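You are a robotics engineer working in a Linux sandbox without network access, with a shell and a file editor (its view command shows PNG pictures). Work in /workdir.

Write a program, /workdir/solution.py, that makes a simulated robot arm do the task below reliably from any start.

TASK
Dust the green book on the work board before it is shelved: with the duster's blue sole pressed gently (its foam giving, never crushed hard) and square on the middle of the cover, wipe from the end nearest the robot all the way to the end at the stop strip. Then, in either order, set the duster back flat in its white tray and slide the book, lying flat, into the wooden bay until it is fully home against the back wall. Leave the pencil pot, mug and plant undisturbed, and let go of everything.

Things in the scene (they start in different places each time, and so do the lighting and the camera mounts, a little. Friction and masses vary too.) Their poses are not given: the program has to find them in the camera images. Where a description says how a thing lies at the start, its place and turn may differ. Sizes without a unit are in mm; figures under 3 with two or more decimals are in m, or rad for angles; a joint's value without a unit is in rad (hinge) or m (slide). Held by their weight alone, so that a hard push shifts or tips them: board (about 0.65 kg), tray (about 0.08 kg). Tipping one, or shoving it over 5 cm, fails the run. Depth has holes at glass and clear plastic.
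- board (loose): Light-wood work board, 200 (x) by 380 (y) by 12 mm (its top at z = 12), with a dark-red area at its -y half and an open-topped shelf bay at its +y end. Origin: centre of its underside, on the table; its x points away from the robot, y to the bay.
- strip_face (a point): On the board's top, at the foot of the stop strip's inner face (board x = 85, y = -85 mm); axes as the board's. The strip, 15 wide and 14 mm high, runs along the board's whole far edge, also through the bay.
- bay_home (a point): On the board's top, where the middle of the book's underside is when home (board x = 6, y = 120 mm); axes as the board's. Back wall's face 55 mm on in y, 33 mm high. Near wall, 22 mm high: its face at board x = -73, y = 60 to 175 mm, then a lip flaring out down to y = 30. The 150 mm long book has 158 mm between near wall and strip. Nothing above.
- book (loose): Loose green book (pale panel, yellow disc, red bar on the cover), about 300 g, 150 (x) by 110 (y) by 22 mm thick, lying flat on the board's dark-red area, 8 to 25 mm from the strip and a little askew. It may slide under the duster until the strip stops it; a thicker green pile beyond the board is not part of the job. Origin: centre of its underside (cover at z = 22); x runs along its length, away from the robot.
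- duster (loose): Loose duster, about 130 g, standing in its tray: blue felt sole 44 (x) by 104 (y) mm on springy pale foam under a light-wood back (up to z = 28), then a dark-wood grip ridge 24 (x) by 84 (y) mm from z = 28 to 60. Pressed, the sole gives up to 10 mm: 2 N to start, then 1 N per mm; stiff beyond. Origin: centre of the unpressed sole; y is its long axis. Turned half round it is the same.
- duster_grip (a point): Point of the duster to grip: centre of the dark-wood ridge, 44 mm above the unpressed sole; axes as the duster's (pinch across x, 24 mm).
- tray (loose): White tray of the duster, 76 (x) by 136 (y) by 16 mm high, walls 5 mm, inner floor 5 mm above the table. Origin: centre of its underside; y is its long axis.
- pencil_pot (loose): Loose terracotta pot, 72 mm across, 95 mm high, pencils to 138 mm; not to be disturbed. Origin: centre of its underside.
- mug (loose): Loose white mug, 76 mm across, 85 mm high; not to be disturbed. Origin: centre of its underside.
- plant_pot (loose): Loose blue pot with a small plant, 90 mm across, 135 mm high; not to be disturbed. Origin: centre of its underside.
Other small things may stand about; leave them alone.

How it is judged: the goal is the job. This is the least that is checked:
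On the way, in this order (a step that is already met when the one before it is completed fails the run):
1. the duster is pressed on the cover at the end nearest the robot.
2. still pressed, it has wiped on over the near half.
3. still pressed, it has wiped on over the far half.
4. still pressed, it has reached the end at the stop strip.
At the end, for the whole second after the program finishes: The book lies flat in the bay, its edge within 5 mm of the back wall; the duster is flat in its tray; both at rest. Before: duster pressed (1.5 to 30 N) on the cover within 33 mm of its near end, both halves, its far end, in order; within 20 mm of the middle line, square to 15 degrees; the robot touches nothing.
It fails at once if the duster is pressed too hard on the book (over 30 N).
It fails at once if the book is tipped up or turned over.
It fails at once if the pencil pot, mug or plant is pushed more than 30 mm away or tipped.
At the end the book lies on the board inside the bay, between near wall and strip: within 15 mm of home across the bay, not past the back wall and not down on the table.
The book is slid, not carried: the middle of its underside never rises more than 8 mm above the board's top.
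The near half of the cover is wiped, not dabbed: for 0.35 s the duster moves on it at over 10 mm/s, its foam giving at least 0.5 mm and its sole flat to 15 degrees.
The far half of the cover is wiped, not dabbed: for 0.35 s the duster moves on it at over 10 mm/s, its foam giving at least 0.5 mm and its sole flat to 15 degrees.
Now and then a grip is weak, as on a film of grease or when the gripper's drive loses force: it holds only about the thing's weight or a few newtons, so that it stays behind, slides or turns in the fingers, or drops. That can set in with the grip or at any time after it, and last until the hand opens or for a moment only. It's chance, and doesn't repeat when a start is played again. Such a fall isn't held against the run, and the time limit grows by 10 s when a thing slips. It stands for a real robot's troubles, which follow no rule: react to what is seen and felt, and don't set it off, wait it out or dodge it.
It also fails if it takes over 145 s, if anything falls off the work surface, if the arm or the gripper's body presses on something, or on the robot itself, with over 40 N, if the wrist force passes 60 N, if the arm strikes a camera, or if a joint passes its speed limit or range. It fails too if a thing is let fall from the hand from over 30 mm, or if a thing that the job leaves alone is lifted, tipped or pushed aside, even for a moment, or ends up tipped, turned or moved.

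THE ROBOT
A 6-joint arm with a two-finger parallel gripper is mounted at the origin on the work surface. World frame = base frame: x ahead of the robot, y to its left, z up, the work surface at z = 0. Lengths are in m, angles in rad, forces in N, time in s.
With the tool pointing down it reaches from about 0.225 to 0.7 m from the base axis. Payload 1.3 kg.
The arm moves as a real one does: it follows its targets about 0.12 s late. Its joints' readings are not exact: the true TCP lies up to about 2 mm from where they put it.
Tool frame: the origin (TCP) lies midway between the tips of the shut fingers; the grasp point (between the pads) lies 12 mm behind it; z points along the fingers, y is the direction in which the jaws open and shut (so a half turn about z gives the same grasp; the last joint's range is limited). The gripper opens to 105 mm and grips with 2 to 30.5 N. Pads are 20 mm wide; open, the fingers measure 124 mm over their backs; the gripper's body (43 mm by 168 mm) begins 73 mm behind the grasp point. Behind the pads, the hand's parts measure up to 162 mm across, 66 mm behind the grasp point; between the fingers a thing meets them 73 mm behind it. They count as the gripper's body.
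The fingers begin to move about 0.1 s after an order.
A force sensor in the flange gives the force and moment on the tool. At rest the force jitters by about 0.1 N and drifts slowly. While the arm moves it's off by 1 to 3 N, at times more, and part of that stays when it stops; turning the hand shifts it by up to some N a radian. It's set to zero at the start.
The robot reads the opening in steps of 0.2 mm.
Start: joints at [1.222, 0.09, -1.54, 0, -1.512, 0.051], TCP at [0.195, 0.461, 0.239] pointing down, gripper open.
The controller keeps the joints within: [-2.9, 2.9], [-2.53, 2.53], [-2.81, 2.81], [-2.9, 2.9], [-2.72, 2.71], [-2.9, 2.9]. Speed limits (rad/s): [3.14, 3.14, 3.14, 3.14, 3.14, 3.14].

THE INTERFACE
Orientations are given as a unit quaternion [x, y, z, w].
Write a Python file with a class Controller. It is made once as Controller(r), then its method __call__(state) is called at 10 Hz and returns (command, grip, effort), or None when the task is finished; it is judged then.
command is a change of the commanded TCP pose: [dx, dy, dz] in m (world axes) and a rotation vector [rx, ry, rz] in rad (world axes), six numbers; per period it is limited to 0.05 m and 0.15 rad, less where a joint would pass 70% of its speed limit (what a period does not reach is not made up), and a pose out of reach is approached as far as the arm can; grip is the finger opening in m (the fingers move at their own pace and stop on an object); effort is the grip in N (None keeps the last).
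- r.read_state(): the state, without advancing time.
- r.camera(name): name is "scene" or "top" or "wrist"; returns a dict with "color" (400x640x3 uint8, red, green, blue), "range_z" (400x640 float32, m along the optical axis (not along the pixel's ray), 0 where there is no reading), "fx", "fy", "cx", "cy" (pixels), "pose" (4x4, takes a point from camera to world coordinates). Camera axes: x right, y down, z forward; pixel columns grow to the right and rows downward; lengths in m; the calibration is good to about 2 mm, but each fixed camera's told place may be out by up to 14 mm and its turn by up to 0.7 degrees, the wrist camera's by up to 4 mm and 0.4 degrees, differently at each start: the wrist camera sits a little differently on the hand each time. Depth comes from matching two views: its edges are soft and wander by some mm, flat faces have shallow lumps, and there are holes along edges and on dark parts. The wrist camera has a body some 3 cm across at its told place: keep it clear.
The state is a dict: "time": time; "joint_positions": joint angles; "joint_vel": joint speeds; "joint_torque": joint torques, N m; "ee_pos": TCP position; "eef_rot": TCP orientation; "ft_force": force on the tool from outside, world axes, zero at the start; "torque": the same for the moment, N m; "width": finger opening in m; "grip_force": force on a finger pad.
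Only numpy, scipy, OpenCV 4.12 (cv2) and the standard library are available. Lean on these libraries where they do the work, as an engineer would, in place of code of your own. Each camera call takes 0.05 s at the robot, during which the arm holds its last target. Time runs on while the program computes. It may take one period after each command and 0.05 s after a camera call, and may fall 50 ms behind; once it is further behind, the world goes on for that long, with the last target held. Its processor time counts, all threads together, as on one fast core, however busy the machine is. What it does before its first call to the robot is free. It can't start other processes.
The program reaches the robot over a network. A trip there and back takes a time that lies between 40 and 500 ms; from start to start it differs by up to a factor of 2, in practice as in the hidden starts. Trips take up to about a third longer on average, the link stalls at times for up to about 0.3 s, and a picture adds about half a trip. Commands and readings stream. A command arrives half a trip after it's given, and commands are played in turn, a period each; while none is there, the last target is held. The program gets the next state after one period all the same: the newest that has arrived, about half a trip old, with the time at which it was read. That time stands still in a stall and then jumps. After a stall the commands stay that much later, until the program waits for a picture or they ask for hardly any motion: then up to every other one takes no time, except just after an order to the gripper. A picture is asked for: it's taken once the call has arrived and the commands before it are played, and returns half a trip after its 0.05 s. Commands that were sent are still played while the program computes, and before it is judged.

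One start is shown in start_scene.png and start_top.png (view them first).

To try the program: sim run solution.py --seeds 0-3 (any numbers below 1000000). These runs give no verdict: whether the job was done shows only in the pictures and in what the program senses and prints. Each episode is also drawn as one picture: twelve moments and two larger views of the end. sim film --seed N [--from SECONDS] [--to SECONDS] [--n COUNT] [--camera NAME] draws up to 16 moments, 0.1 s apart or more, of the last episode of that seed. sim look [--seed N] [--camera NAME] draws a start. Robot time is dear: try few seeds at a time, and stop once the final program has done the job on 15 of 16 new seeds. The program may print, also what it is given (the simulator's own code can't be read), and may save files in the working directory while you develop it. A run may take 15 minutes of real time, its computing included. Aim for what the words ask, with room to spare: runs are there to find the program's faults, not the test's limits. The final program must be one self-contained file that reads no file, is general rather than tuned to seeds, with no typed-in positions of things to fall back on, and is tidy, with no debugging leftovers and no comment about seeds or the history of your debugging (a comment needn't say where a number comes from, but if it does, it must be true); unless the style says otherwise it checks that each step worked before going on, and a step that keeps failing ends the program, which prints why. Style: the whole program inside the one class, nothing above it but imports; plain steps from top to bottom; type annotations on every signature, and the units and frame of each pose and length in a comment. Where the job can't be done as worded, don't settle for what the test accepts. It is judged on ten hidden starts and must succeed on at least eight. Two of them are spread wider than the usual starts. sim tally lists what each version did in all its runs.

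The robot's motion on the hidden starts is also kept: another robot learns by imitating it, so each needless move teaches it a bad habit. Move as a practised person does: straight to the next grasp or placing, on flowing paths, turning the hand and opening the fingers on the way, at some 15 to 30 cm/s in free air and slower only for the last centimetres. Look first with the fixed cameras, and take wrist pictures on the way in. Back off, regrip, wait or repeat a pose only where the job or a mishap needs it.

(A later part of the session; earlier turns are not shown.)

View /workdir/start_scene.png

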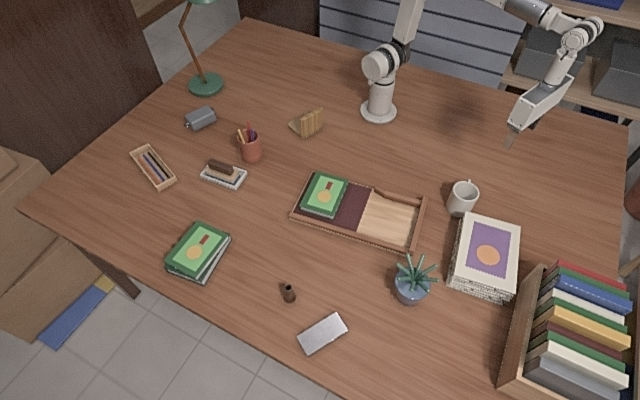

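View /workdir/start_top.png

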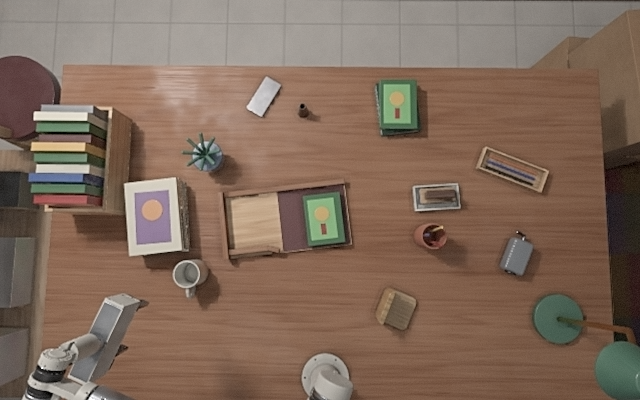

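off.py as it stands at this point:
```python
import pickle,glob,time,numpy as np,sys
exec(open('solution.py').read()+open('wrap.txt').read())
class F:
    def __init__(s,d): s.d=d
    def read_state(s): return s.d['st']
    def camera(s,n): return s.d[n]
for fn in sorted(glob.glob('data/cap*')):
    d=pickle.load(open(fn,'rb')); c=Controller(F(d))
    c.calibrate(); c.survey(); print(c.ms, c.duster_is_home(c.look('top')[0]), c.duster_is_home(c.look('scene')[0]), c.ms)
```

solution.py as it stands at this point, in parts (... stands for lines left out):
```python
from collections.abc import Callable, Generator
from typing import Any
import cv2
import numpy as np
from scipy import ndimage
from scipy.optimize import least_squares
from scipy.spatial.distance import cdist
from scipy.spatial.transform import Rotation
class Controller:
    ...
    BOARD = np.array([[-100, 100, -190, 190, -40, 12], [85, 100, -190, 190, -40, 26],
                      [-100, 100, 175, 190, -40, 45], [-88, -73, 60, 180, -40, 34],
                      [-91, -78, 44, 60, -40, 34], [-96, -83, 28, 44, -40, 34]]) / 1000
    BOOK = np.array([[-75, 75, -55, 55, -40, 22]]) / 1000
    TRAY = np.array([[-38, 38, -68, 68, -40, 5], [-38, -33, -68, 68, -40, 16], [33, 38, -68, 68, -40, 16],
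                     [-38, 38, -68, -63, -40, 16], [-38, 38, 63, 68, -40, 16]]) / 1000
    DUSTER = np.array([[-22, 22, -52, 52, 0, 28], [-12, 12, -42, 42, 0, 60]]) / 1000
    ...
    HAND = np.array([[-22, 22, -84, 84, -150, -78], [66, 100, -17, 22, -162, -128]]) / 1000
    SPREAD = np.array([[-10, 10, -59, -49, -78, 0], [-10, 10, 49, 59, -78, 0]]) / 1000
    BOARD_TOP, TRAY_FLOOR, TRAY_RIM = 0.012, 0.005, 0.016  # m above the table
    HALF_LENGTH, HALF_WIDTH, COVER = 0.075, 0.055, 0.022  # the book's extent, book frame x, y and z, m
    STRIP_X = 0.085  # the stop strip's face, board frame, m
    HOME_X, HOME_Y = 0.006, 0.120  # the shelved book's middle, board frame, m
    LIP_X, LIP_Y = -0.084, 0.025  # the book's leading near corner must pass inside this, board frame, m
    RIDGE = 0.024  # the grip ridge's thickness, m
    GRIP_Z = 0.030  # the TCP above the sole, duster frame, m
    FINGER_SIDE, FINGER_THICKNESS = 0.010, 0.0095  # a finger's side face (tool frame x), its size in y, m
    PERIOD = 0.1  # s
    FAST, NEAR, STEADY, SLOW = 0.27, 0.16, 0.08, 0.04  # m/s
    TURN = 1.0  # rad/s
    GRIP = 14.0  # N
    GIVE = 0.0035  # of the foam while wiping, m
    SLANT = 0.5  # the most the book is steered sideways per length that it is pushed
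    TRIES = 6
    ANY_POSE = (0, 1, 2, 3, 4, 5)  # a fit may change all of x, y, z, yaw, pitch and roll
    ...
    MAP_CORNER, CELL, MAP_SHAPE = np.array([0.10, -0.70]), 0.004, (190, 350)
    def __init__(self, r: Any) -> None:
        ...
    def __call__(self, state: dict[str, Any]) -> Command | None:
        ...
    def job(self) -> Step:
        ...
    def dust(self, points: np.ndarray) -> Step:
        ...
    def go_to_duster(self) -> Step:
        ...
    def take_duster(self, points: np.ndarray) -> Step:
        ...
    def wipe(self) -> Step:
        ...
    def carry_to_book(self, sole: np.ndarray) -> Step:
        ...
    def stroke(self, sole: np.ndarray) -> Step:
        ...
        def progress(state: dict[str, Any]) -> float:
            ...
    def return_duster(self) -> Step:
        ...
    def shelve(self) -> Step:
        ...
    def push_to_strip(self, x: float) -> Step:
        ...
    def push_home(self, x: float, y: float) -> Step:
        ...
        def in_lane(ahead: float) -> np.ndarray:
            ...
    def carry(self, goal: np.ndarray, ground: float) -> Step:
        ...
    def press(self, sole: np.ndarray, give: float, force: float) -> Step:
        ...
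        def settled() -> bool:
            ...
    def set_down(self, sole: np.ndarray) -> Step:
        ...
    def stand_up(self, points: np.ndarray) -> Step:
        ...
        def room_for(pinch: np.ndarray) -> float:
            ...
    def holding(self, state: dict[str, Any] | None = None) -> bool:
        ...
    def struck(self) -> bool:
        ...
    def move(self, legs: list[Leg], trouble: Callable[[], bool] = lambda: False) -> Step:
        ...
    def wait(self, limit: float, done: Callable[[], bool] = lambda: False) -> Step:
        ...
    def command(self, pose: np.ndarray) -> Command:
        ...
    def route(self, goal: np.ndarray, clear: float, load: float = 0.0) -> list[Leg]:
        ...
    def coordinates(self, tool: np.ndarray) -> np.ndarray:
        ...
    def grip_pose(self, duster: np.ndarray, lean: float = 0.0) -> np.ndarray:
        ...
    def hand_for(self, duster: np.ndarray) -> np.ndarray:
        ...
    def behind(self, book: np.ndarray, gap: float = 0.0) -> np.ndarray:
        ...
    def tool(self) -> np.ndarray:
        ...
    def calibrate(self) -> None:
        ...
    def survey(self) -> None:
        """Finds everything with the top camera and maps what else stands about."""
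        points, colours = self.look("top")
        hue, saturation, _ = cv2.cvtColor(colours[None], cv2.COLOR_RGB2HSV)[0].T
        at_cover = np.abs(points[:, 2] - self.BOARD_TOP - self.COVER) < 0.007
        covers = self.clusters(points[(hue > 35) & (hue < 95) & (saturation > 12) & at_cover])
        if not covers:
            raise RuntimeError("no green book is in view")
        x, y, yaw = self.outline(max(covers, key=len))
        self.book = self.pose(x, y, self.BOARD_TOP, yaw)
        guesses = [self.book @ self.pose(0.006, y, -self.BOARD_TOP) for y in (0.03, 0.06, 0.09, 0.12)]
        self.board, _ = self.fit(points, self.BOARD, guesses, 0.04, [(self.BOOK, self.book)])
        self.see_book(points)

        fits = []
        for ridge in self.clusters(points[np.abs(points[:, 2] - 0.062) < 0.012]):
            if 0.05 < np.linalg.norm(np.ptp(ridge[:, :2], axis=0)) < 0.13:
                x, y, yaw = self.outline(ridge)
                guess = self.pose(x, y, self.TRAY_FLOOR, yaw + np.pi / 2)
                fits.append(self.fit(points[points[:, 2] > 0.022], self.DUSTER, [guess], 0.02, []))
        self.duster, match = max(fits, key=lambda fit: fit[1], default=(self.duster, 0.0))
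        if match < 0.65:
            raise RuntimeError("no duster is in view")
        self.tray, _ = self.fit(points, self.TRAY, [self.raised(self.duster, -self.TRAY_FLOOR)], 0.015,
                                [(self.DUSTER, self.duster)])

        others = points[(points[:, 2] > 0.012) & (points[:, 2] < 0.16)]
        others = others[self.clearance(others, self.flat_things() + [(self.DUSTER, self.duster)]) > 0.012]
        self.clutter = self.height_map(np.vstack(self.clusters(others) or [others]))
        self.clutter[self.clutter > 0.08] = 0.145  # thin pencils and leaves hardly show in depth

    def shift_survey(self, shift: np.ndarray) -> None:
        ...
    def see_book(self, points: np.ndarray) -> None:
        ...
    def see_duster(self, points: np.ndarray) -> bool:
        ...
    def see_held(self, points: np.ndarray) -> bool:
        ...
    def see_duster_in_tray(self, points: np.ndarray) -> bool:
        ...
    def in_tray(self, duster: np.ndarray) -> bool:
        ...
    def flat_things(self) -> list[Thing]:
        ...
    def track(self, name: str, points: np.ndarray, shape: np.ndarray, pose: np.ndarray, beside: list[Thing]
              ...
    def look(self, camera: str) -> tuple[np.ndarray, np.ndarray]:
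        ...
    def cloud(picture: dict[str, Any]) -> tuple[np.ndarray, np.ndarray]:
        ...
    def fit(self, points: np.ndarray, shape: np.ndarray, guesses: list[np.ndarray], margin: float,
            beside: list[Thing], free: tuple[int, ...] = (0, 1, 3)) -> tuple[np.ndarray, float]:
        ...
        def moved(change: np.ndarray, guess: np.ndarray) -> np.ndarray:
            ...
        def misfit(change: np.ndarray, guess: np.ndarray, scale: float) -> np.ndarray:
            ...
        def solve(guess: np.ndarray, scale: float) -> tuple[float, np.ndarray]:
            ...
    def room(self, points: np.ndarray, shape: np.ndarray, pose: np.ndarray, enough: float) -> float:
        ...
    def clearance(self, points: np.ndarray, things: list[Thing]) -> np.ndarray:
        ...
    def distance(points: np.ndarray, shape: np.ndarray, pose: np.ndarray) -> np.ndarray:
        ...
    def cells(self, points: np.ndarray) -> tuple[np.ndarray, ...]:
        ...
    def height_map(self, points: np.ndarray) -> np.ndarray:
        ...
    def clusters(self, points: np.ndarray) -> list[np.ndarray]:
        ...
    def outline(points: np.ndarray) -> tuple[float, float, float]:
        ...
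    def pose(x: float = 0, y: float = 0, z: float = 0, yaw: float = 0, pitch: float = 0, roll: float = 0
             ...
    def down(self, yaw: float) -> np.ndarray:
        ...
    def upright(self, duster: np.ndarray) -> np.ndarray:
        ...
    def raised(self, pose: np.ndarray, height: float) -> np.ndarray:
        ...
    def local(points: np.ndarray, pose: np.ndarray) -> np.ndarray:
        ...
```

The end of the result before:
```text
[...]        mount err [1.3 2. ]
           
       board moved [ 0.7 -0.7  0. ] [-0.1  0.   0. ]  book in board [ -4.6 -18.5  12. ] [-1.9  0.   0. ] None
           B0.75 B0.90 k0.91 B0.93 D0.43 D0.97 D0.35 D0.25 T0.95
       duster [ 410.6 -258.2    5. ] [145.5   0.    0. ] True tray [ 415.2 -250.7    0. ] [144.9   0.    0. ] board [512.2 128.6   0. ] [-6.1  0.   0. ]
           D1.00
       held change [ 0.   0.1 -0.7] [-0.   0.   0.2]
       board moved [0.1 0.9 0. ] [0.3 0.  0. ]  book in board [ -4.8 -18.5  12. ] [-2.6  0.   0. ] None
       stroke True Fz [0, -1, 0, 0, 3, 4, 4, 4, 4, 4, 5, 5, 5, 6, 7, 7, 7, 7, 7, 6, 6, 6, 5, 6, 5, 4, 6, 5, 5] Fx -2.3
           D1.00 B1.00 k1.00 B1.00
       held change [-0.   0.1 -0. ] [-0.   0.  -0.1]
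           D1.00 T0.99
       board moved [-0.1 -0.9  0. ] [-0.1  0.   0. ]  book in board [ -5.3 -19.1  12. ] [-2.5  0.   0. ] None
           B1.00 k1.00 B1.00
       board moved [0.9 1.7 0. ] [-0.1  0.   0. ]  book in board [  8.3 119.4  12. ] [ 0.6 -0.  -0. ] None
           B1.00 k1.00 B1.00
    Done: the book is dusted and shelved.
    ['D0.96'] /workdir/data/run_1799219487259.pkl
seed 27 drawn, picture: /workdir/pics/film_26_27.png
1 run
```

```bash
cd /workdir; sed -i 's/for y in (0.03, 0.06, 0.09, 0.12)\]/for y in np.arange(6) * 0.03]/' solution.py; python3 off.py | grep -i "book in"; awk 'length>115' solution.py; wc -l solution.py; sed -n 1,330p solution.py
```

```text
   board moved [0.5 0.2 0. ] [0.2 0.  0. ]  book in board [-12.5 -36.6  12. ] [2. 0. 0.] None
703 solution.py
from collections.abc import Callable, Generator
from typing import Any

import cv2
import numpy as np
from scipy import ndimage
from scipy.optimize import least_squares
from scipy.spatial.distance import cdist
from scipy.spatial.transform import Rotation


class Controller:
    """Dusts the book, sets the duster back in its tray and slides the book into the bay.

    Units are m, rad, N and s. A pose is a 4x4 matrix from a thing's own frame to the world (robot
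    base) frame, unless its comment names another. Points are Nx3 arrays in the world frame.
    Steps are generators that yield one robot command per period.
    """

    Command = tuple[np.ndarray, float, float]  # TCP pose change (m, rad, world), opening (m), grip (N)
    Step = Generator[Command, None, Any]
    Leg = tuple[np.ndarray, float]  # TCP pose to reach (world) and the speed on the way there (m/s)
    Thing = tuple[np.ndarray, np.ndarray]  # shape and pose

    # Shapes: boxes [x0, x1, y0, y1, z0, z1] in the thing's own frame, m. Things that only ever lie
    # flat reach down into their support, so that bare support inside their outline is a misfit.
    BOARD = np.array([[-100, 100, -190, 190, -40, 12], [85, 100, -190, 190, -40, 26],
                      [-100, 100, 175, 190, -40, 45], [-88, -73, 60, 180, -40, 34],
                      [-91, -78, 44, 60, -40, 34], [-96, -83, 28, 44, -40, 34]]) / 1000
    BOOK = np.array([[-75, 75, -55, 55, -40, 22]]) / 1000
    TRAY = np.array([[-38, 38, -68, 68, -40, 5], [-38, -33, -68, 68, -40, 16], [33, 38, -68, 68, -40, 16],
                     [-38, 38, -68, -63, -40, 16], [-38, 38, 63, 68, -40, 16]]) / 1000
    DUSTER = np.array([[-22, 22, -52, 52, 0, 28], [-12, 12, -42, 42, 0, 60]]) / 1000
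    # In the tool frame: the gripper's body and the wrist camera; the fingers when spread wide.
    HAND = np.array([[-22, 22, -84, 84, -150, -78], [66, 100, -17, 22, -162, -128]]) / 1000
    SPREAD = np.array([[-10, 10, -59, -49, -78, 0], [-10, 10, 49, 59, -78, 0]]) / 1000

    BOARD_TOP, TRAY_FLOOR, TRAY_RIM = 0.012, 0.005, 0.016  # m above the table
    HALF_LENGTH, HALF_WIDTH, COVER = 0.075, 0.055, 0.022  # the book's extent, book frame x, y and z, m
    STRIP_X = 0.085  # the stop strip's face, board frame, m
    HOME_X, HOME_Y = 0.006, 0.120  # the shelved book's middle, board frame, m
    LIP_X, LIP_Y = -0.084, 0.025  # the book's leading near corner must pass inside this, board frame, m
    RIDGE = 0.024  # the grip ridge's thickness, m
    GRIP_Z = 0.030  # the TCP above the sole, duster frame, m
    FINGER_SIDE, FINGER_THICKNESS = 0.010, 0.0095  # a finger's side face (tool frame x), its size in y, m

    PERIOD = 0.1  # s
    FAST, NEAR, STEADY, SLOW = 0.27, 0.16, 0.08, 0.04  # m/s
    TURN = 1.0  # rad/s
    GRIP = 14.0  # N
    GIVE = 0.0035  # of the foam while wiping, m
    SLANT = 0.5  # the most the book is steered sideways per length that it is pushed
    TRIES = 6
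    ANY_POSE = (0, 1, 2, 3, 4, 5)  # a fit may change all of x, y, z, yaw, pitch and roll

    # Height map: world x and y of its corner, m; size of a cell, m; cells along x and y.
    MAP_CORNER, CELL, MAP_SHAPE = np.array([0.10, -0.70]), 0.004, (190, 350)

    def __init__(self, r: Any) -> None:
        self.robot = r
        self.state = r.read_state()
        self.history: list[dict[str, Any]] = []  # every state so far
        self.target = self.tool()  # the commanded TCP pose
        self.opening = self.state["width"]  # the commanded finger opening, m
        self.mount = np.eye(4)  # the wrist camera's told pose in the tool frame
        self.mount_error = np.zeros(2)  # how far things appear shifted by it, tool frame x and y, m
        self.viewpoint = np.eye(4)  # the TCP pose at the last picture
        self.board = self.book = self.tray = self.duster = np.eye(4)  # poses as last seen
        self.held = np.eye(4)  # the duster's pose in the tool frame while it is gripped
        self.clutter = np.zeros(self.MAP_SHAPE)  # top of the things to leave alone, m above the table
        self.wiped = False
        self.steps = self.job()

    def __call__(self, state: dict[str, Any]) -> Command | None:
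        self.state = state
        self.history.append(state)
        try:
            return next(self.steps, None)
        except RuntimeError as reason:
            print(f"Stopped: {reason}.")
            return None

    # ---------------------------------------------------------------- the job

    def job(self) -> Step:
        """The whole task, in order."""
        self.calibrate()
        self.survey()
        surveyed = self.duster
        points = yield from self.go_to_duster()
        self.shift_survey(self.duster[:2, 3] - surveyed[:2, 3])
        yield from self.dust(points)
        yield from self.shelve()
        if not any(self.see_duster_in_tray(self.look(camera)[0]) for camera in ("top", "scene")):
            print("The duster does not seem to be in its tray.")
            points = yield from self.go_to_duster()
            yield from self.dust(points)
            yield from self.move(self.route(self.raised(self.target, 0.07), 0.0))
        print("Done: the book is dusted and shelved.")

    def dust(self, points: np.ndarray) -> Step:
        """Wipes the cover, unless that is done, and puts the duster back. A lost duster is taken anew.

        Starts above the duster, with the points seen from there.
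        """
        for _ in range(self.TRIES):
            if self.wiped and self.in_tray(self.duster):
                return
            if self.duster[2, 2] < np.cos(0.8):
                print("The duster has fallen over.")
                yield from self.stand_up(points)
            elif not (yield from self.take_duster(points)):
                print("The grip did not take.")
            elif not self.wiped and not (yield from self.wipe()):
                print("The duster slipped before the wipe was complete.")
            elif not (yield from self.return_duster()):
                print("The duster slipped on its way into the tray.")
            else:
                return
            points = yield from self.go_to_duster()
        raise RuntimeError("the duster cannot be kept in the hand")

    def go_to_duster(self) -> Step:
        """Opens the hand on the way to above the duster and finds it. Returns the points seen."""
        self.opening = 0.048
        for _ in range(self.TRIES):
            above = self.raised(self.grip_pose(self.upright(self.duster)), 0.085)
            yield from self.move(self.route(above, 0.11))
            points, _ = self.look("wrist")
            if not self.see_duster(points):
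                if not any(self.see_duster(self.look(camera)[0]) for camera in ("scene", "top")):
                    break
            elif np.linalg.norm(self.duster[:2, 3] - above[:2, 3]) < 0.07:
                return points
        raise RuntimeError("the duster is nowhere to be seen")

    def take_duster(self, points: np.ndarray) -> Step:
        """Pinches the ridge, the hand clear of the points seen. Returns whether the grip is firm."""
        grips = [self.grip_pose(self.duster, lean) for lean in (0, 0.15, -0.15, 0.3, 0.45)]
        tall = points[points[:, 2] > 0.09]
        grip = max(grips, key=lambda grip: self.room(tall, self.HAND, grip, 0.010))
        above, close = (self.pose(*(height * self.duster[:3, 2])) @ grip for height in (0.055, 0.010))
        yield from self.move(self.route(above, 0.0) + [(close, self.NEAR), (grip, self.SLOW)])
        self.opening = 0.0
        self.held = np.linalg.inv(grip) @ self.duster
        firm = yield from self.wait(1.8, lambda: self.state["grip_force"] > 0.5 * self.GRIP)
        return firm and self.holding()

    def wipe(self) -> Step:
        """Wipes the cover once. If that fails, returns False with the duster out of the hand."""
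        near_end = self.pose(-self.HALF_LENGTH + 0.018, 0, self.COVER)  # the sole's pose, book frame
        gripped = self.held
        if not (yield from self.carry_to_book(near_end)):
            return False
        slip = np.linalg.inv(gripped) @ self.held  # duster frame
        if abs(slip[1, 3]) < 0.006 and slip[2, 3] > -0.003 and slip[2, 2] > np.cos(0.09):
            self.wiped = yield from self.stroke(self.book @ near_end)
            if self.wiped:
                return True
            if not (yield from self.carry_to_book(near_end)):
                return False
        yield from self.set_down(self.book @ near_end @ self.pose(0.015))  # to be gripped afresh
        return False

    def carry_to_book(self, sole: np.ndarray) -> Step:
        """Takes the duster to above the sole pose (book frame) and finds the book. False if it is lost."""
        points = yield from self.carry(self.raised(self.book @ sole, 0.028), self.BOARD_TOP + self.COVER)
        if points is not None:
            self.see_book(points)
        return points is not None

    def stroke(self, sole: np.ndarray) -> Step:
        """Presses at the sole pose (world), wipes along the book and lifts off.

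        Returns whether the press was felt all the way.
        """
        free = self.state["ft_force"][2]
        if not (yield from self.press(sole, self.GIVE, 3.0)):
            return False
        start, since, along = self.target, len(self.history), self.book[:3, 0]
        # The stroke ends at the strip, so it covers the book whether or not that slides along.
        length = self.STRIP_X - 0.020 - (np.linalg.inv(self.board) @ sole)[0, 3]
        end = self.pose(*(length * along)) @ start
        yield from self.move([(end, self.STEADY), (self.raised(end, 0.008), self.SLOW),
                              (self.raised(end, 0.034), self.NEAR)])

        def progress(state: dict[str, Any]) -> float:
            return (state["ee_pos"] - start[:3, 3]) @ along

        yield from self.wait(1.5, lambda: progress(self.state) > length - 0.025)
        stroke = [state for state in self.history[since:] if 0.002 < progress(state) < length - 0.015]
        pressed = [state["ft_force"][2] - free > 2.5 and abs(state["width"] - self.RIDGE) < 0.004
                   for state in stroke]
        return len(stroke) > 4 and all(np.mean(part) > 0.7 for part in np.array_split(pressed, 3))

    def return_duster(self) -> Step:
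        """Sets the duster in the middle of its tray. Returns whether it was felt to land there."""
        points = yield from self.carry(self.raised(self.tray, self.TRAY_FLOOR + 0.048), self.TRAY_RIM)
        if points is None:
            return False
        self.tray = self.track("tray", points, self.TRAY, self.tray, [])
        return (yield from self.set_down(self.raised(self.tray, self.TRAY_FLOOR)))

    def shelve(self) -> Step:
        """Slides the book home with two spread fingers, looking from above before and after."""
        self.opening = 0.070
        for _ in range(self.TRIES):
            yield from self.move(self.route(self.raised(self.behind(self.book, 0.009), 0.11), 0.10))
            self.see_book(self.look("wrist")[0])
            book = np.linalg.inv(self.board) @ self.book  # board frame, as are its leading corners
            near, far = (book @ [x, self.HALF_WIDTH, 0, 1] for x in (-self.HALF_LENGTH, self.HALF_LENGTH))
            if min(near[1], far[1]) > self.HOME_Y + self.HALF_WIDTH - 0.0035:
                return
            if self.LIP_X - near[0] > max(0, self.SLANT * (self.LIP_Y - near[1])):
                yield from self.push_to_strip(book[0, 3])
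            else:
                yield from self.push_home(book[0, 3], book[1, 3])
        raise RuntimeError("the book does not go fully into the bay")

    def push_to_strip(self, x: float) -> Step:
        """Pushes the book from x (board frame, m) into the bay's lane with a finger's back."""
        reach = self.HALF_LENGTH + self.opening / 2 + self.FINGER_THICKNESS
        contact = self.pose(-reach, 0, 0.006) @ self.down(np.pi / 2)  # the TCP's pose, book frame
        start = self.book @ self.pose(-0.009) @ contact
        self.book = self.book @ self.pose(self.HOME_X - x)
        yield from self.move(self.route(self.raised(start, 0.045), 0.0)
                             + [(start, self.STEADY), (self.book @ contact, self.SLOW),
                                (self.book @ self.pose(-0.006) @ contact, self.SLOW)], self.struck)

    def push_home(self, x: float, y: float) -> Step:
        """Steers the book from x, y (board frame, m) into the bay's lane and on to the back wall."""
        lane = np.clip(x, self.HOME_X, self.HOME_X + 0.003)

        def in_lane(ahead: float) -> np.ndarray:
            return self.behind(self.board @ self.pose(lane, ahead, self.BOARD_TOP))

        start = self.behind(self.book @ self.pose(-min(lane - x, 0.009 * self.SLANT)), 0.009)
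        legs = [(self.raised(start, 0.025), self.NEAR), (start, self.STEADY), (self.behind(self.book), self.SLOW)]
        steered, nearly = y + max(0.02, (lane - x) / self.SLANT), self.HOME_Y - 0.012
        if steered < nearly:
            legs += [(in_lane(steered), self.STEADY), (in_lane(nearly), self.NEAR)]
        yield from self.move(legs + [(in_lane(self.HOME_Y + 0.0015), self.SLOW)], self.struck)
        self.book = self.target @ np.linalg.inv(self.behind(np.eye(4)))
        for gap in (0.001, 0.003):  # ease off, so that the rising fingers do not lift the book's edge
            yield self.command(self.behind(self.book, gap))

    # ---------------------------------------------------------------- handling the duster

    def carry(self, goal: np.ndarray, ground: float) -> Step:
        """Takes the duster to the goal (its pose) and looks how it now sits in the fingers.

        ground is the world z (m) of what lies below the goal. Returns the points seen beside the
        duster, or None if it was lost.
        """
        since = len(self.history)
        lift = 0.05 if (self.target @ self.held)[2, 3] < 0.055 else 0.0
        legs = self.route(self.hand_for(goal), self.target[2, 3] + lift, self.GRIP_Z)
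        if (yield from self.move(legs, lambda: not self.holding())):
            points, _ = self.look("wrist")
            if self.holding() and self.see_held(points[points[:, 2] > ground + 0.006]):
                return points[self.distance(points, self.DUSTER, self.duster) > 0.006]
        kept = [state for state in self.history[since - 1:] if self.holding(state)] or [self.state]
        x, y, _ = kept[-3:][0]["ee_pos"]  # the fingers shut a little after the duster has left them
        self.duster = self.pose(x, y, 0.04, self.coordinates(self.target)[3] + np.pi / 2)
        return None

    def press(self, sole: np.ndarray, give: float, force: float) -> Step:
        """Lowers the duster to give (m) below the sole pose (world), and on until force (N) is felt.

        Returns whether it was felt.
        """
        free = self.state["ft_force"][2]
        hand = self.raised(self.hand_for(sole), -give)
        above = self.raised(hand, np.clip(self.target[2, 3] - hand[2, 3], 0.008, 0.016))
        yield from self.move([(above, self.NEAR), (hand, self.SLOW)], self.struck)

        def settled() -> bool:
            down = self.state["ee_pos"][2] < self.target[2, 3] + 0.008
            return (down and self.state["ft_force"][2] - free > force) or not self.holding()

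        if not (yield from self.wait(1.2, settled)):  # the duster is sliding up between the fingers
            depth = (np.linalg.inv(self.held)[2, 3] - self.GRIP_Z) + 0.010
            yield from self.move([(self.raised(self.target, -depth), 0.005)], settled)
        return (yield from self.wait(1.2, settled)) and self.holding()

    def set_down(self, sole: np.ndarray) -> Step:
        """Stands the duster at the sole pose (world) and lets go. Returns whether it was felt to land."""
        landed = yield from self.press(sole, 0.001, 1.5)
        self.duster = sole
        self.opening = 0.048
        yield from self.wait(0.2)
        return landed

    def stand_up(self, points: np.ndarray) -> Step:
        """Pinches a fallen duster's ridge by its ends and rolls it over until it settles on its sole."""
        lying = self.duster if self.duster[2, 0] > 0 else self.duster @ self.pose(yaw=np.pi)  # its x is up
        tilt = np.arccos(lying[2, 2])
        if tilt > 2.2 or abs(lying[2, 1]) > 0.4:
            raise RuntimeError("the duster lies in a way that the hand cannot right")
        edges = lying @ np.array([[-0.022, 0, 0, 1], [-0.022, 0, 0.028, 1], [-0.012, 0, 0.060, 1]]).T
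        self.duster = self.upright(lying @ self.pose(z=0.03))
        self.duster[2, 3] = edges[2].min()
        let_go = self.duster @ self.pose(z=0.010, pitch=-0.35)  # on the sole's edge, past its balance

        others = points[self.distance(points, self.DUSTER, lying) > 0.005][::4]
        shape, bearing = np.vstack([self.HAND, self.SPREAD]), np.arctan2(lying[1, 3], lying[0, 3])

        def room_for(pinch: np.ndarray) -> float:
            return min(self.room(others, shape, at @ pinch, 0.003) for at in (lying, let_go))

        pinches = [self.pose(x, 0, 0.044, pitch=tilt - lean) @ self.down(yaw)  # TCP poses, duster frame
                   for lean in (0.7, 0.55) for x in (-0.003, 0.002, 0.006) for yaw in (0, np.pi)]
        pinch = max((pinch for pinch in pinches if abs(self.coordinates(lying @ pinch)[3] - bearing) < 2.0),
                    key=room_for)
        if room_for(pinch) < 0:
            raise RuntimeError("there is no room for the hand around the fallen duster")
        grip, end = lying @ pinch, let_go @ pinch
        self.opening = 0.098
        yield from self.move([(self.raised(grip, 0.09), self.FAST), (self.raised(grip, 0.025), self.NEAR),
                              (grip, self.SLOW)], self.struck)
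        self.opening = 0.0
        yield from self.wait(1.8, lambda: self.state["grip_force"] > 0.5 * self.GRIP)
        if self.state["width"] > 0.075:
            yield from self.move([(self.raised(grip, 0.05), self.NEAR), (self.raised(end, 0.02), self.NEAR),
                                  (end, self.SLOW)], self.struck)
        self.opening = 0.105
        yield from self.wait(1.8, lambda: self.state["width"] > 0.1)
        yield from self.move([(self.raised(self.target, 0.07), self.NEAR)])

    def holding(self, state: dict[str, Any] | None = None) -> bool:
Traceback (most recent call last):
  File "/workdir/off.py", line 9, in <module>
    c.calibrate(); c.survey(); print(c.ms, c.duster_is_home(c.look('top')[0]), c.duster_is_home(c.look('scene')[0]), c.ms)
                                           ^^^^^^^^^^^^^^^^
AttributeError: 'Controller' object has no attribute 'duster_is_home'
```

```bash
cd /workdir; python3 - <<'E'
s=open('solution.py').read()
def rep(a,b):
    global s
    assert s.count(a)==1,a
    s=s.replace(a,b)
rep("self.carry(self.raised(self.book @ sole, 0.028), self.BOARD_TOP + self.COVER)","self.carry(self.book @ sole, self.BOARD_TOP + self.COVER)")
rep('''        points = yield from self.carry(self.raised(self.tray, self.TRAY_FLOOR + 0.048), self.TRAY_RIM)''','''        points = yield from self.carry(self.raised(self.tray, self.TRAY_FLOOR), self.TRAY_RIM)''')
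rep('''    def carry(self, goal: np.ndarray, ground: float) -> Step:
        """Takes the duster to the goal (its pose) and looks how it now sits in the fingers.

        ground is the world z (m) of what lies below the goal. Returns the points seen beside the
        duster, or None if it was lost.
        """''','''    def carry(self, sole: np.ndarray, ground: float) -> Step:
        """Takes the duster to just above the sole pose (world) and looks how it now sits in the fingers.

        ground is the world z (m) of the highest surface there. Returns the points seen beside the
        duster, or None if it was lost.
        """''')
rep('''        lift = 0.05 if (self.target @ self.held)[2, 3] < 0.055 else 0.0
        legs = self.route(self.hand_for(goal), self.target[2, 3] + lift, self.GRIP_Z)
        if (yield from self.move(legs, lambda: not self.holding())):
''','''        hand = self.hand_for(sole)
        lift = 0.05 if (self.target @ self.held)[2, 3] < self.CARRY_Z else 0.0
        legs = self.route(self.raised(hand, self.CARRY_Z - sole[2, 3]), self.target[2, 3] + lift, self.GRIP_Z)
        legs.append((self.raised(hand, 0.023), self.NEAR))  # so low that a drop leaves the ridge between the pads
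        if (yield from self.move(legs, lambda: not self.holding())):
''')
rep('''    FINGER_SIDE, FINGER_T''','''    CARRY_Z = 0.058  # the carried duster's sole above the table, m
    FINGER_SIDE, FINGER_T''')
rep("(hand, self.SLOW)], self.struck)\n\n        def settled","(hand, self.SLOW)], lambda: self.struck() or not self.holding())\n\n        def settled")
rep("# the duster is sliding up between the fingers\n            depth = (np.linalg.inv(self.held)[2, 3] - self.GRIP_Z) + 0.010","# the duster may be sliding up between the fingers\n            depth = np.linalg.inv(self.held)[2, 3] - self.GRIP_Z + 0.010")
rep('''    Units are m, rad, N and s. A pose''','''    Units are m, rad, N and s. An offset multiplied onto a pose from the right is in that pose's frame;
    raised() works along world z. A pose''')
rep('''    raised() works along world z. A pose is a 4x4 matrix from a thing's own frame to the world (robot
    base) frame, unless its comment names another. Points are Nx3 arrays in the world frame.
''','''    raised() works along world z. A pose is a 4x4 matrix from a thing's own frame to the world (robot
    base) frame, unless its comment names another. Points are Nx3 arrays in the world frame.
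''')
rep('''    Units are m, rad, N and s. An offset multiplied onto a pose from the right is in that pose's frame;
    raised() works along world z. A pose is a 4x4 matrix from a thing's own frame to the world (robot
    base) frame, unless its comment names another. Points are Nx3 arrays in the world frame.
''','''    Units are m, rad, N and s. A pose is a 4x4 matrix from a thing's own frame to the world (robot
    base) frame, unless its comment names another; an offset multiplied onto it from the right is in
    the thing's own frame. Points are Nx3 arrays in the world frame, and heights run along world z.
''')
open('solution.py','w').write(s)
E
sim run solution.py --seeds 1000-1003
```

```text
seed 1000: ran (29.68 s, 1.13 s of it while the program computed)
  peaks (forces smoothed over 0.04 s; joint_speed as a share of its limit): {'wrist_N': 6.74, 'joint_speed': 0.31}
  printed:
    Done: the book is dusted and shelved.
seed 1001: ran (27.91 s, 1.07 s of it while the program computed)
  peaks (forces smoothed over 0.04 s; joint_speed as a share of its limit): {'wrist_N': 6.37, 'joint_speed': 0.26}
  printed:
    Done: the book is dusted and shelved.
seed 1002: ran (29.08 s, 1.11 s of it while the program computed)
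  peaks (forces smoothed over 0.04 s; joint_speed as a share of its limit): {'wrist_N': 6.46, 'joint_speed': 0.25}
  printed:
    Done: the book is dusted and shelved.
seed 1003: ran (28.27 s, 1.4 s of it while the program computed)
  peaks (forces smoothed over 0.04 s; joint_speed as a share of its limit): {'wrist_N': 5.9, 'joint_speed': 0.36}
  printed:
    Done: the book is dusted and shelved.
seed 1000 drawn, picture: /workdir/pics/film_30_1000.png
seed 1001 drawn, picture: /workdir/pics/film_30_1001.png
seed 1002 drawn, picture: /workdir/pics/film_30_1002.png
seed 1003 drawn, picture: /workdir/pics/film_30_1003.png
4 run
```

```bash
cd /workdir; sim film --seed 1000 --from 10 --to 21 --n 16 --camera wrist; cat > ends.py <<'E'
import sys,glob,cv2,numpy as np
I=[cv2.imread(sorted(glob.glob(f'pics/film_*_{s}.png'))[-1])[675:] for s in sys.argv[1:]]
cv2.imwrite('m.png',np.vstack([np.hstack(I[i:i+2]) for i in range(0,len(I),2)]))
E
python3 ends.py 1000 1001 1002 1003; ls -t pics | head -1
```

View /workdir/m.png

```text
picture: /workdir/pics/part_1_1000.png
part_1_1000.png
```

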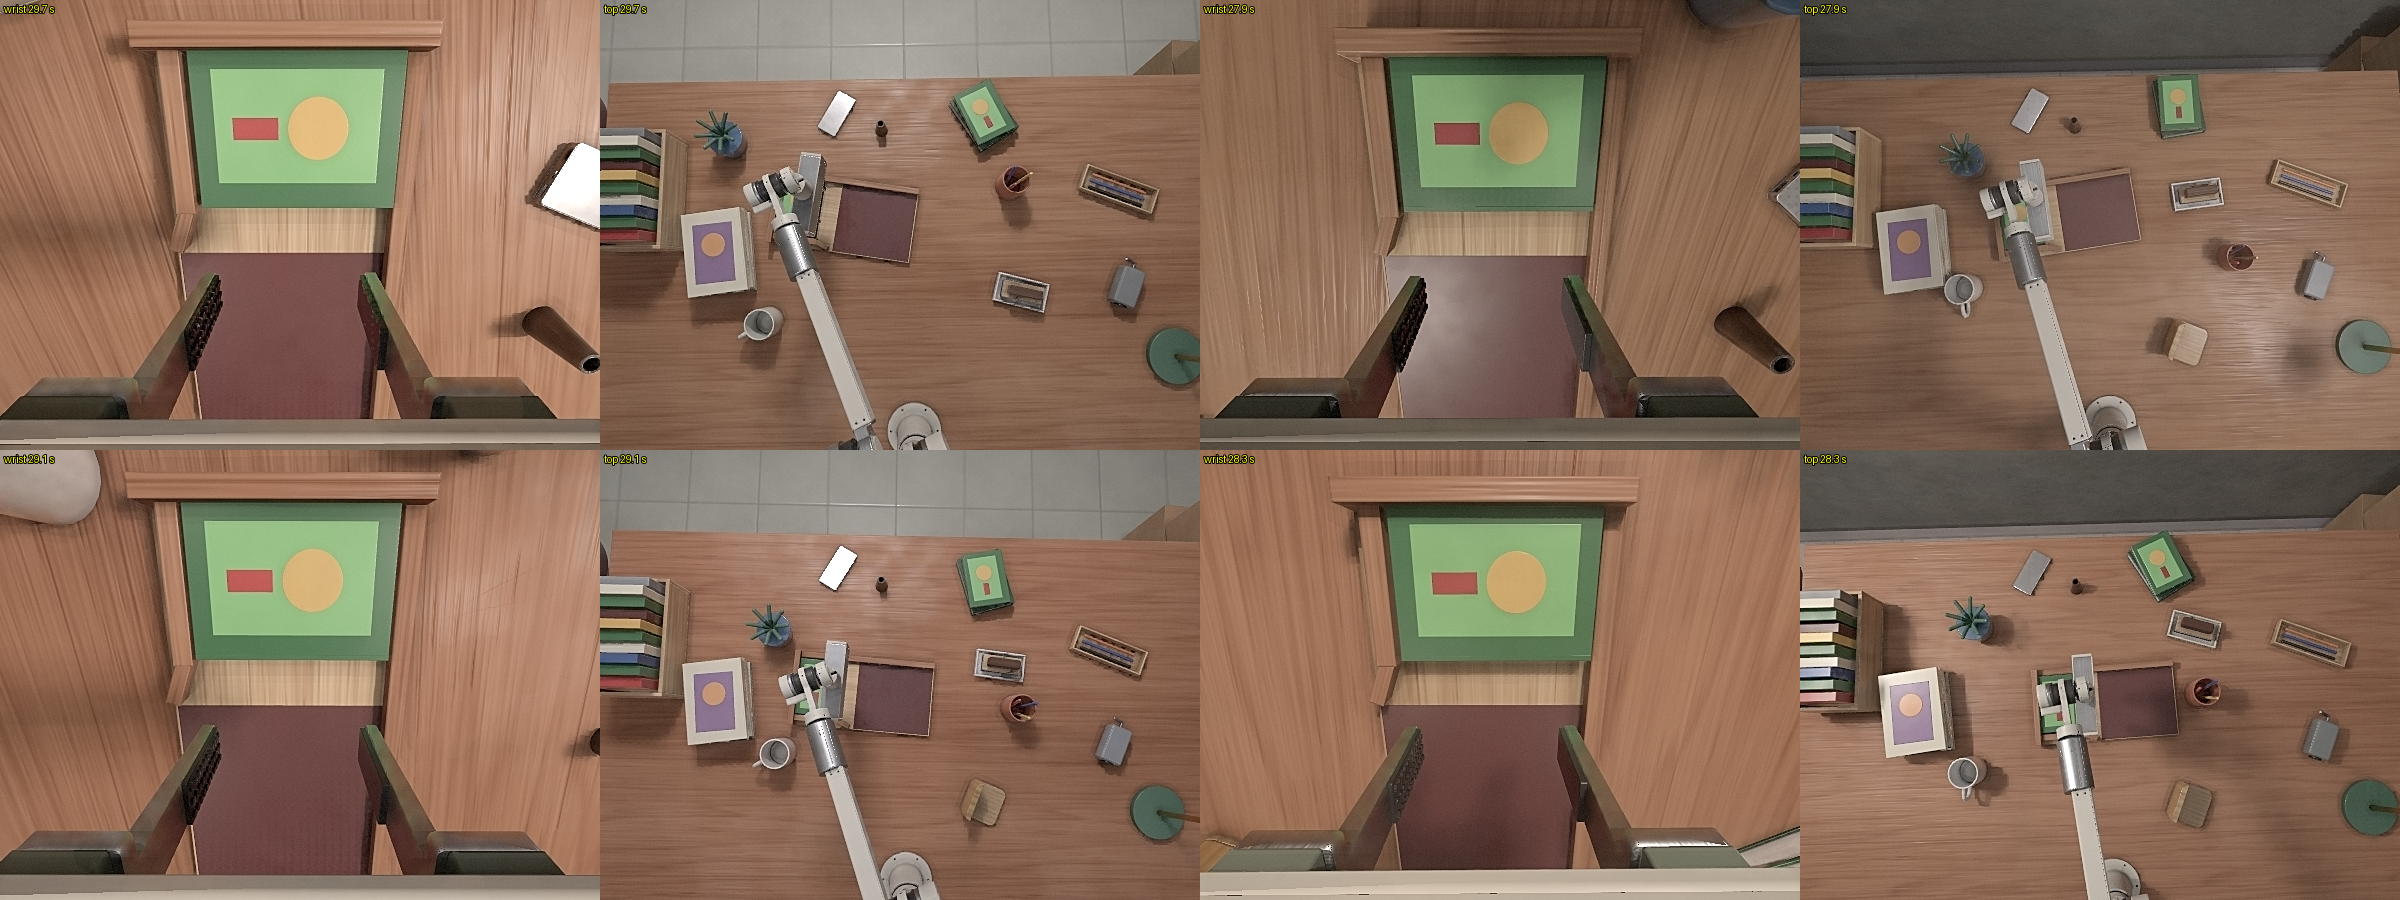

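View /workdir/pics/part_1_1000.png

```bash
cd /workdir; sim run solution.py --seeds 1004-1009 | grep -v drawn; python3 ends.py 1004 1005 1006 1007 1008 1009
```

View /workdir/m.png

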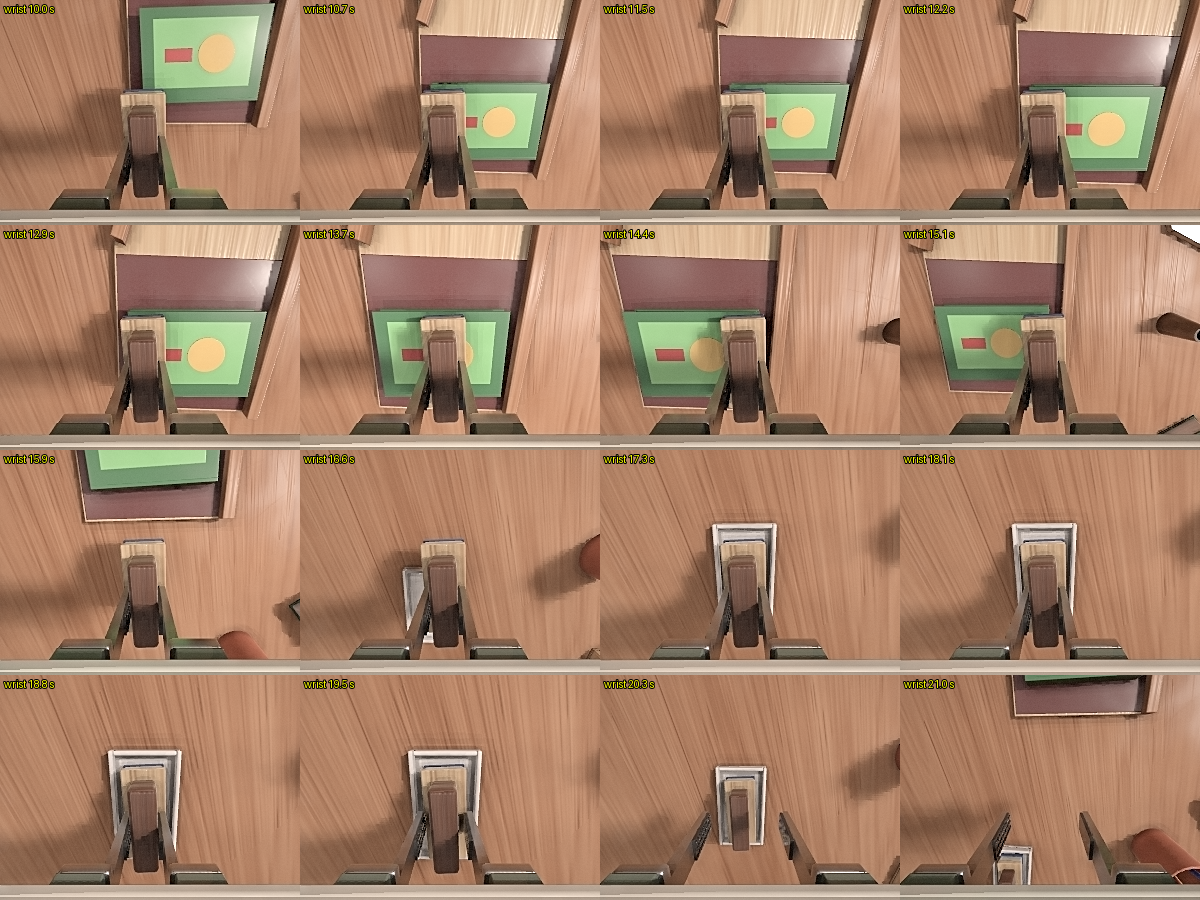

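```text
seed 1004: ran (27.87 s, 1.16 s of it while the program computed)
  peaks (forces smoothed over 0.04 s; joint_speed as a share of its limit): {'wrist_N': 6.16, 'joint_speed': 0.29}
  printed:
    Done: the book is dusted and shelved.
seed 1005: ran (38.87 s, 1.44 s of it while the program computed)
  peaks (forces smoothed over 0.04 s; joint_speed as a share of its limit): {'wrist_N': 6.29, 'joint_speed': 0.28}
  printed:
    The duster slipped before the wipe was complete.
    Done: the book is dusted and shelved.
seed 1006: ran (25.59 s, 0.85 s of it while the program computed)
  peaks (forces smoothed over 0.04 s; joint_speed as a share of its limit): {'wrist_N': 5.63, 'joint_speed': 0.31}
  printed:
    Done: the book is dusted and shelved.
seed 1007: ran (29.24 s, 0.88 s of it while the program computed)
  peaks (forces smoothed over 0.04 s; joint_speed as a share of its limit): {'wrist_N': 6.83, 'joint_speed': 0.31}
  printed:
    Done: the book is dusted and shelved.
seed 1008: stopped at 32.58 s: the force at the wrist passed 60 N (32.58 s, 1.22 s of it while the program computed)
  peaks (forces smoothed over 0.04 s; joint_speed as a share of its limit): {'wrist_N': 60.07, 'joint_speed': 0.27}
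seed 1009: ran (27.61 s, 0.87 s of it while the program computed)
  peaks (forces smoothed over 0.04 s; joint_speed as a share of its limit): {'wrist_N': 4.85, 'joint_speed': 0.25}
  printed:
    Done: the book is dusted and shelved.
6 run
```

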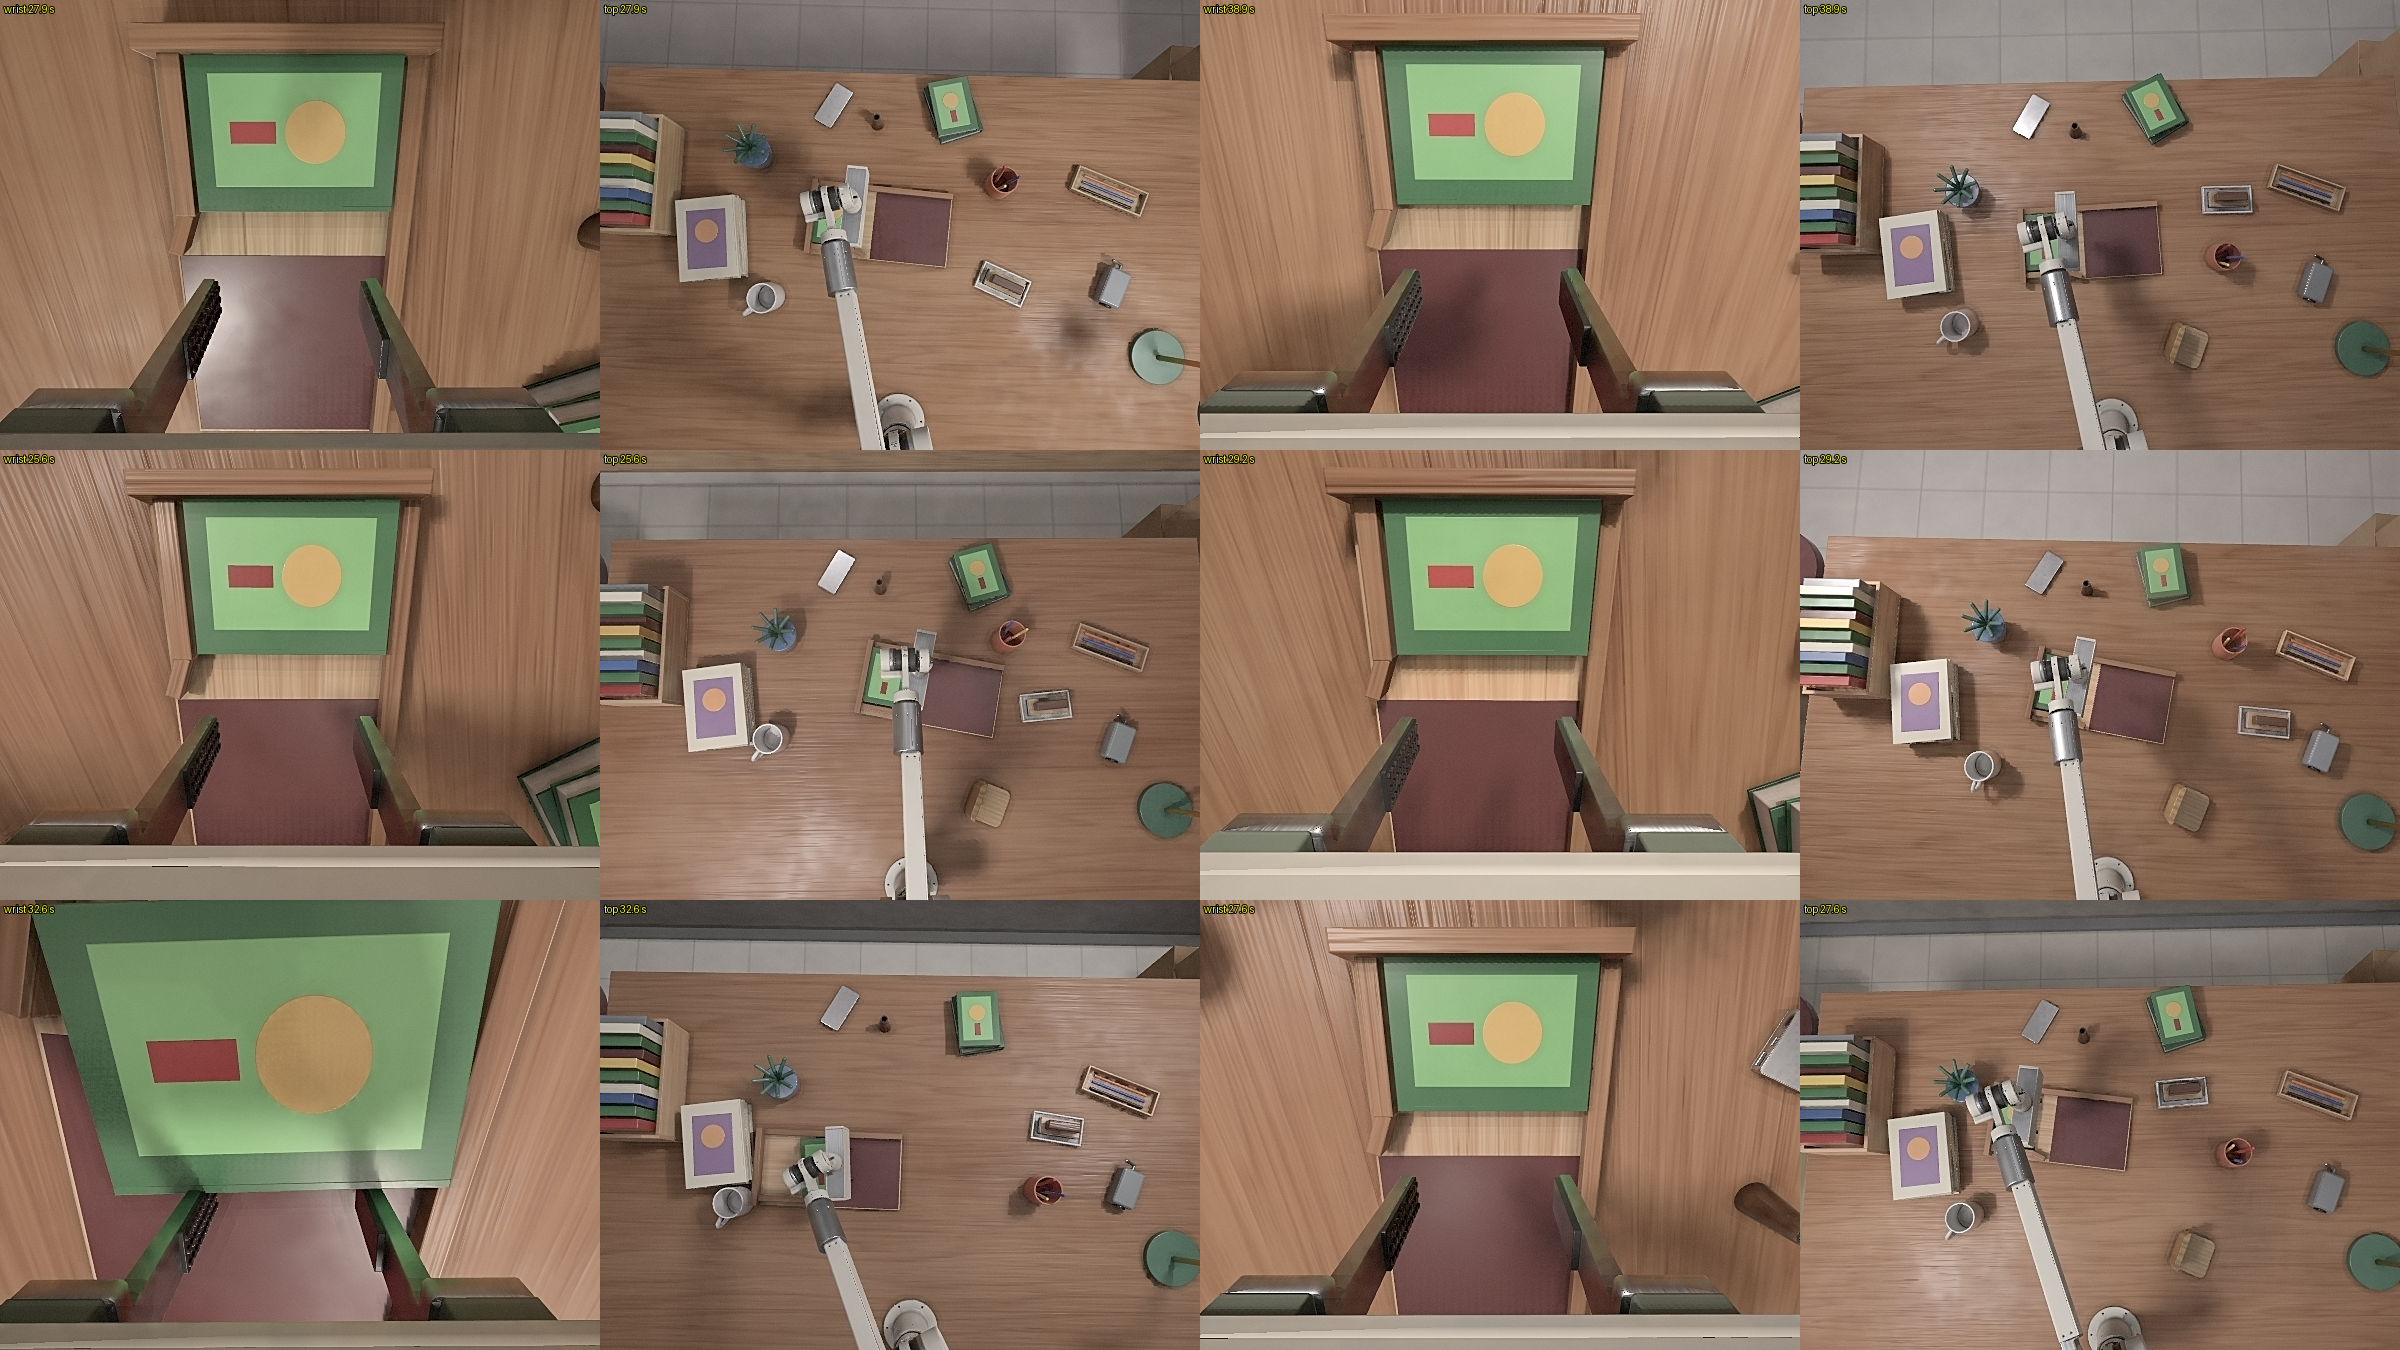

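```bash
cd /workdir; sim film --seed 1008 --from 22 --to 32.5 --n 16 --camera wrist; sim tally | tail -3; cp $(ls -t pics/part* | head -1) m.png
```

View /workdir/m.png

```text
picture: /workdir/pics/part_2_1008.png
version 18, dev_g.py: 1 runs, on seeds 54; peak wrist force 6 N, highest fall 0 mm, largest shift of a thing to be left alone 0 mm
version 19, dev.py: 1 runs, on seeds 27; peak wrist force 6 N, highest fall 0 mm, largest shift of a thing to be left alone 0 mm
version 20, solution.py as it stands: 10 runs, on seeds 1000-1009; peak wrist force 60 N, highest fall 0 mm, largest shift of a thing to be left alone 160 mm
```

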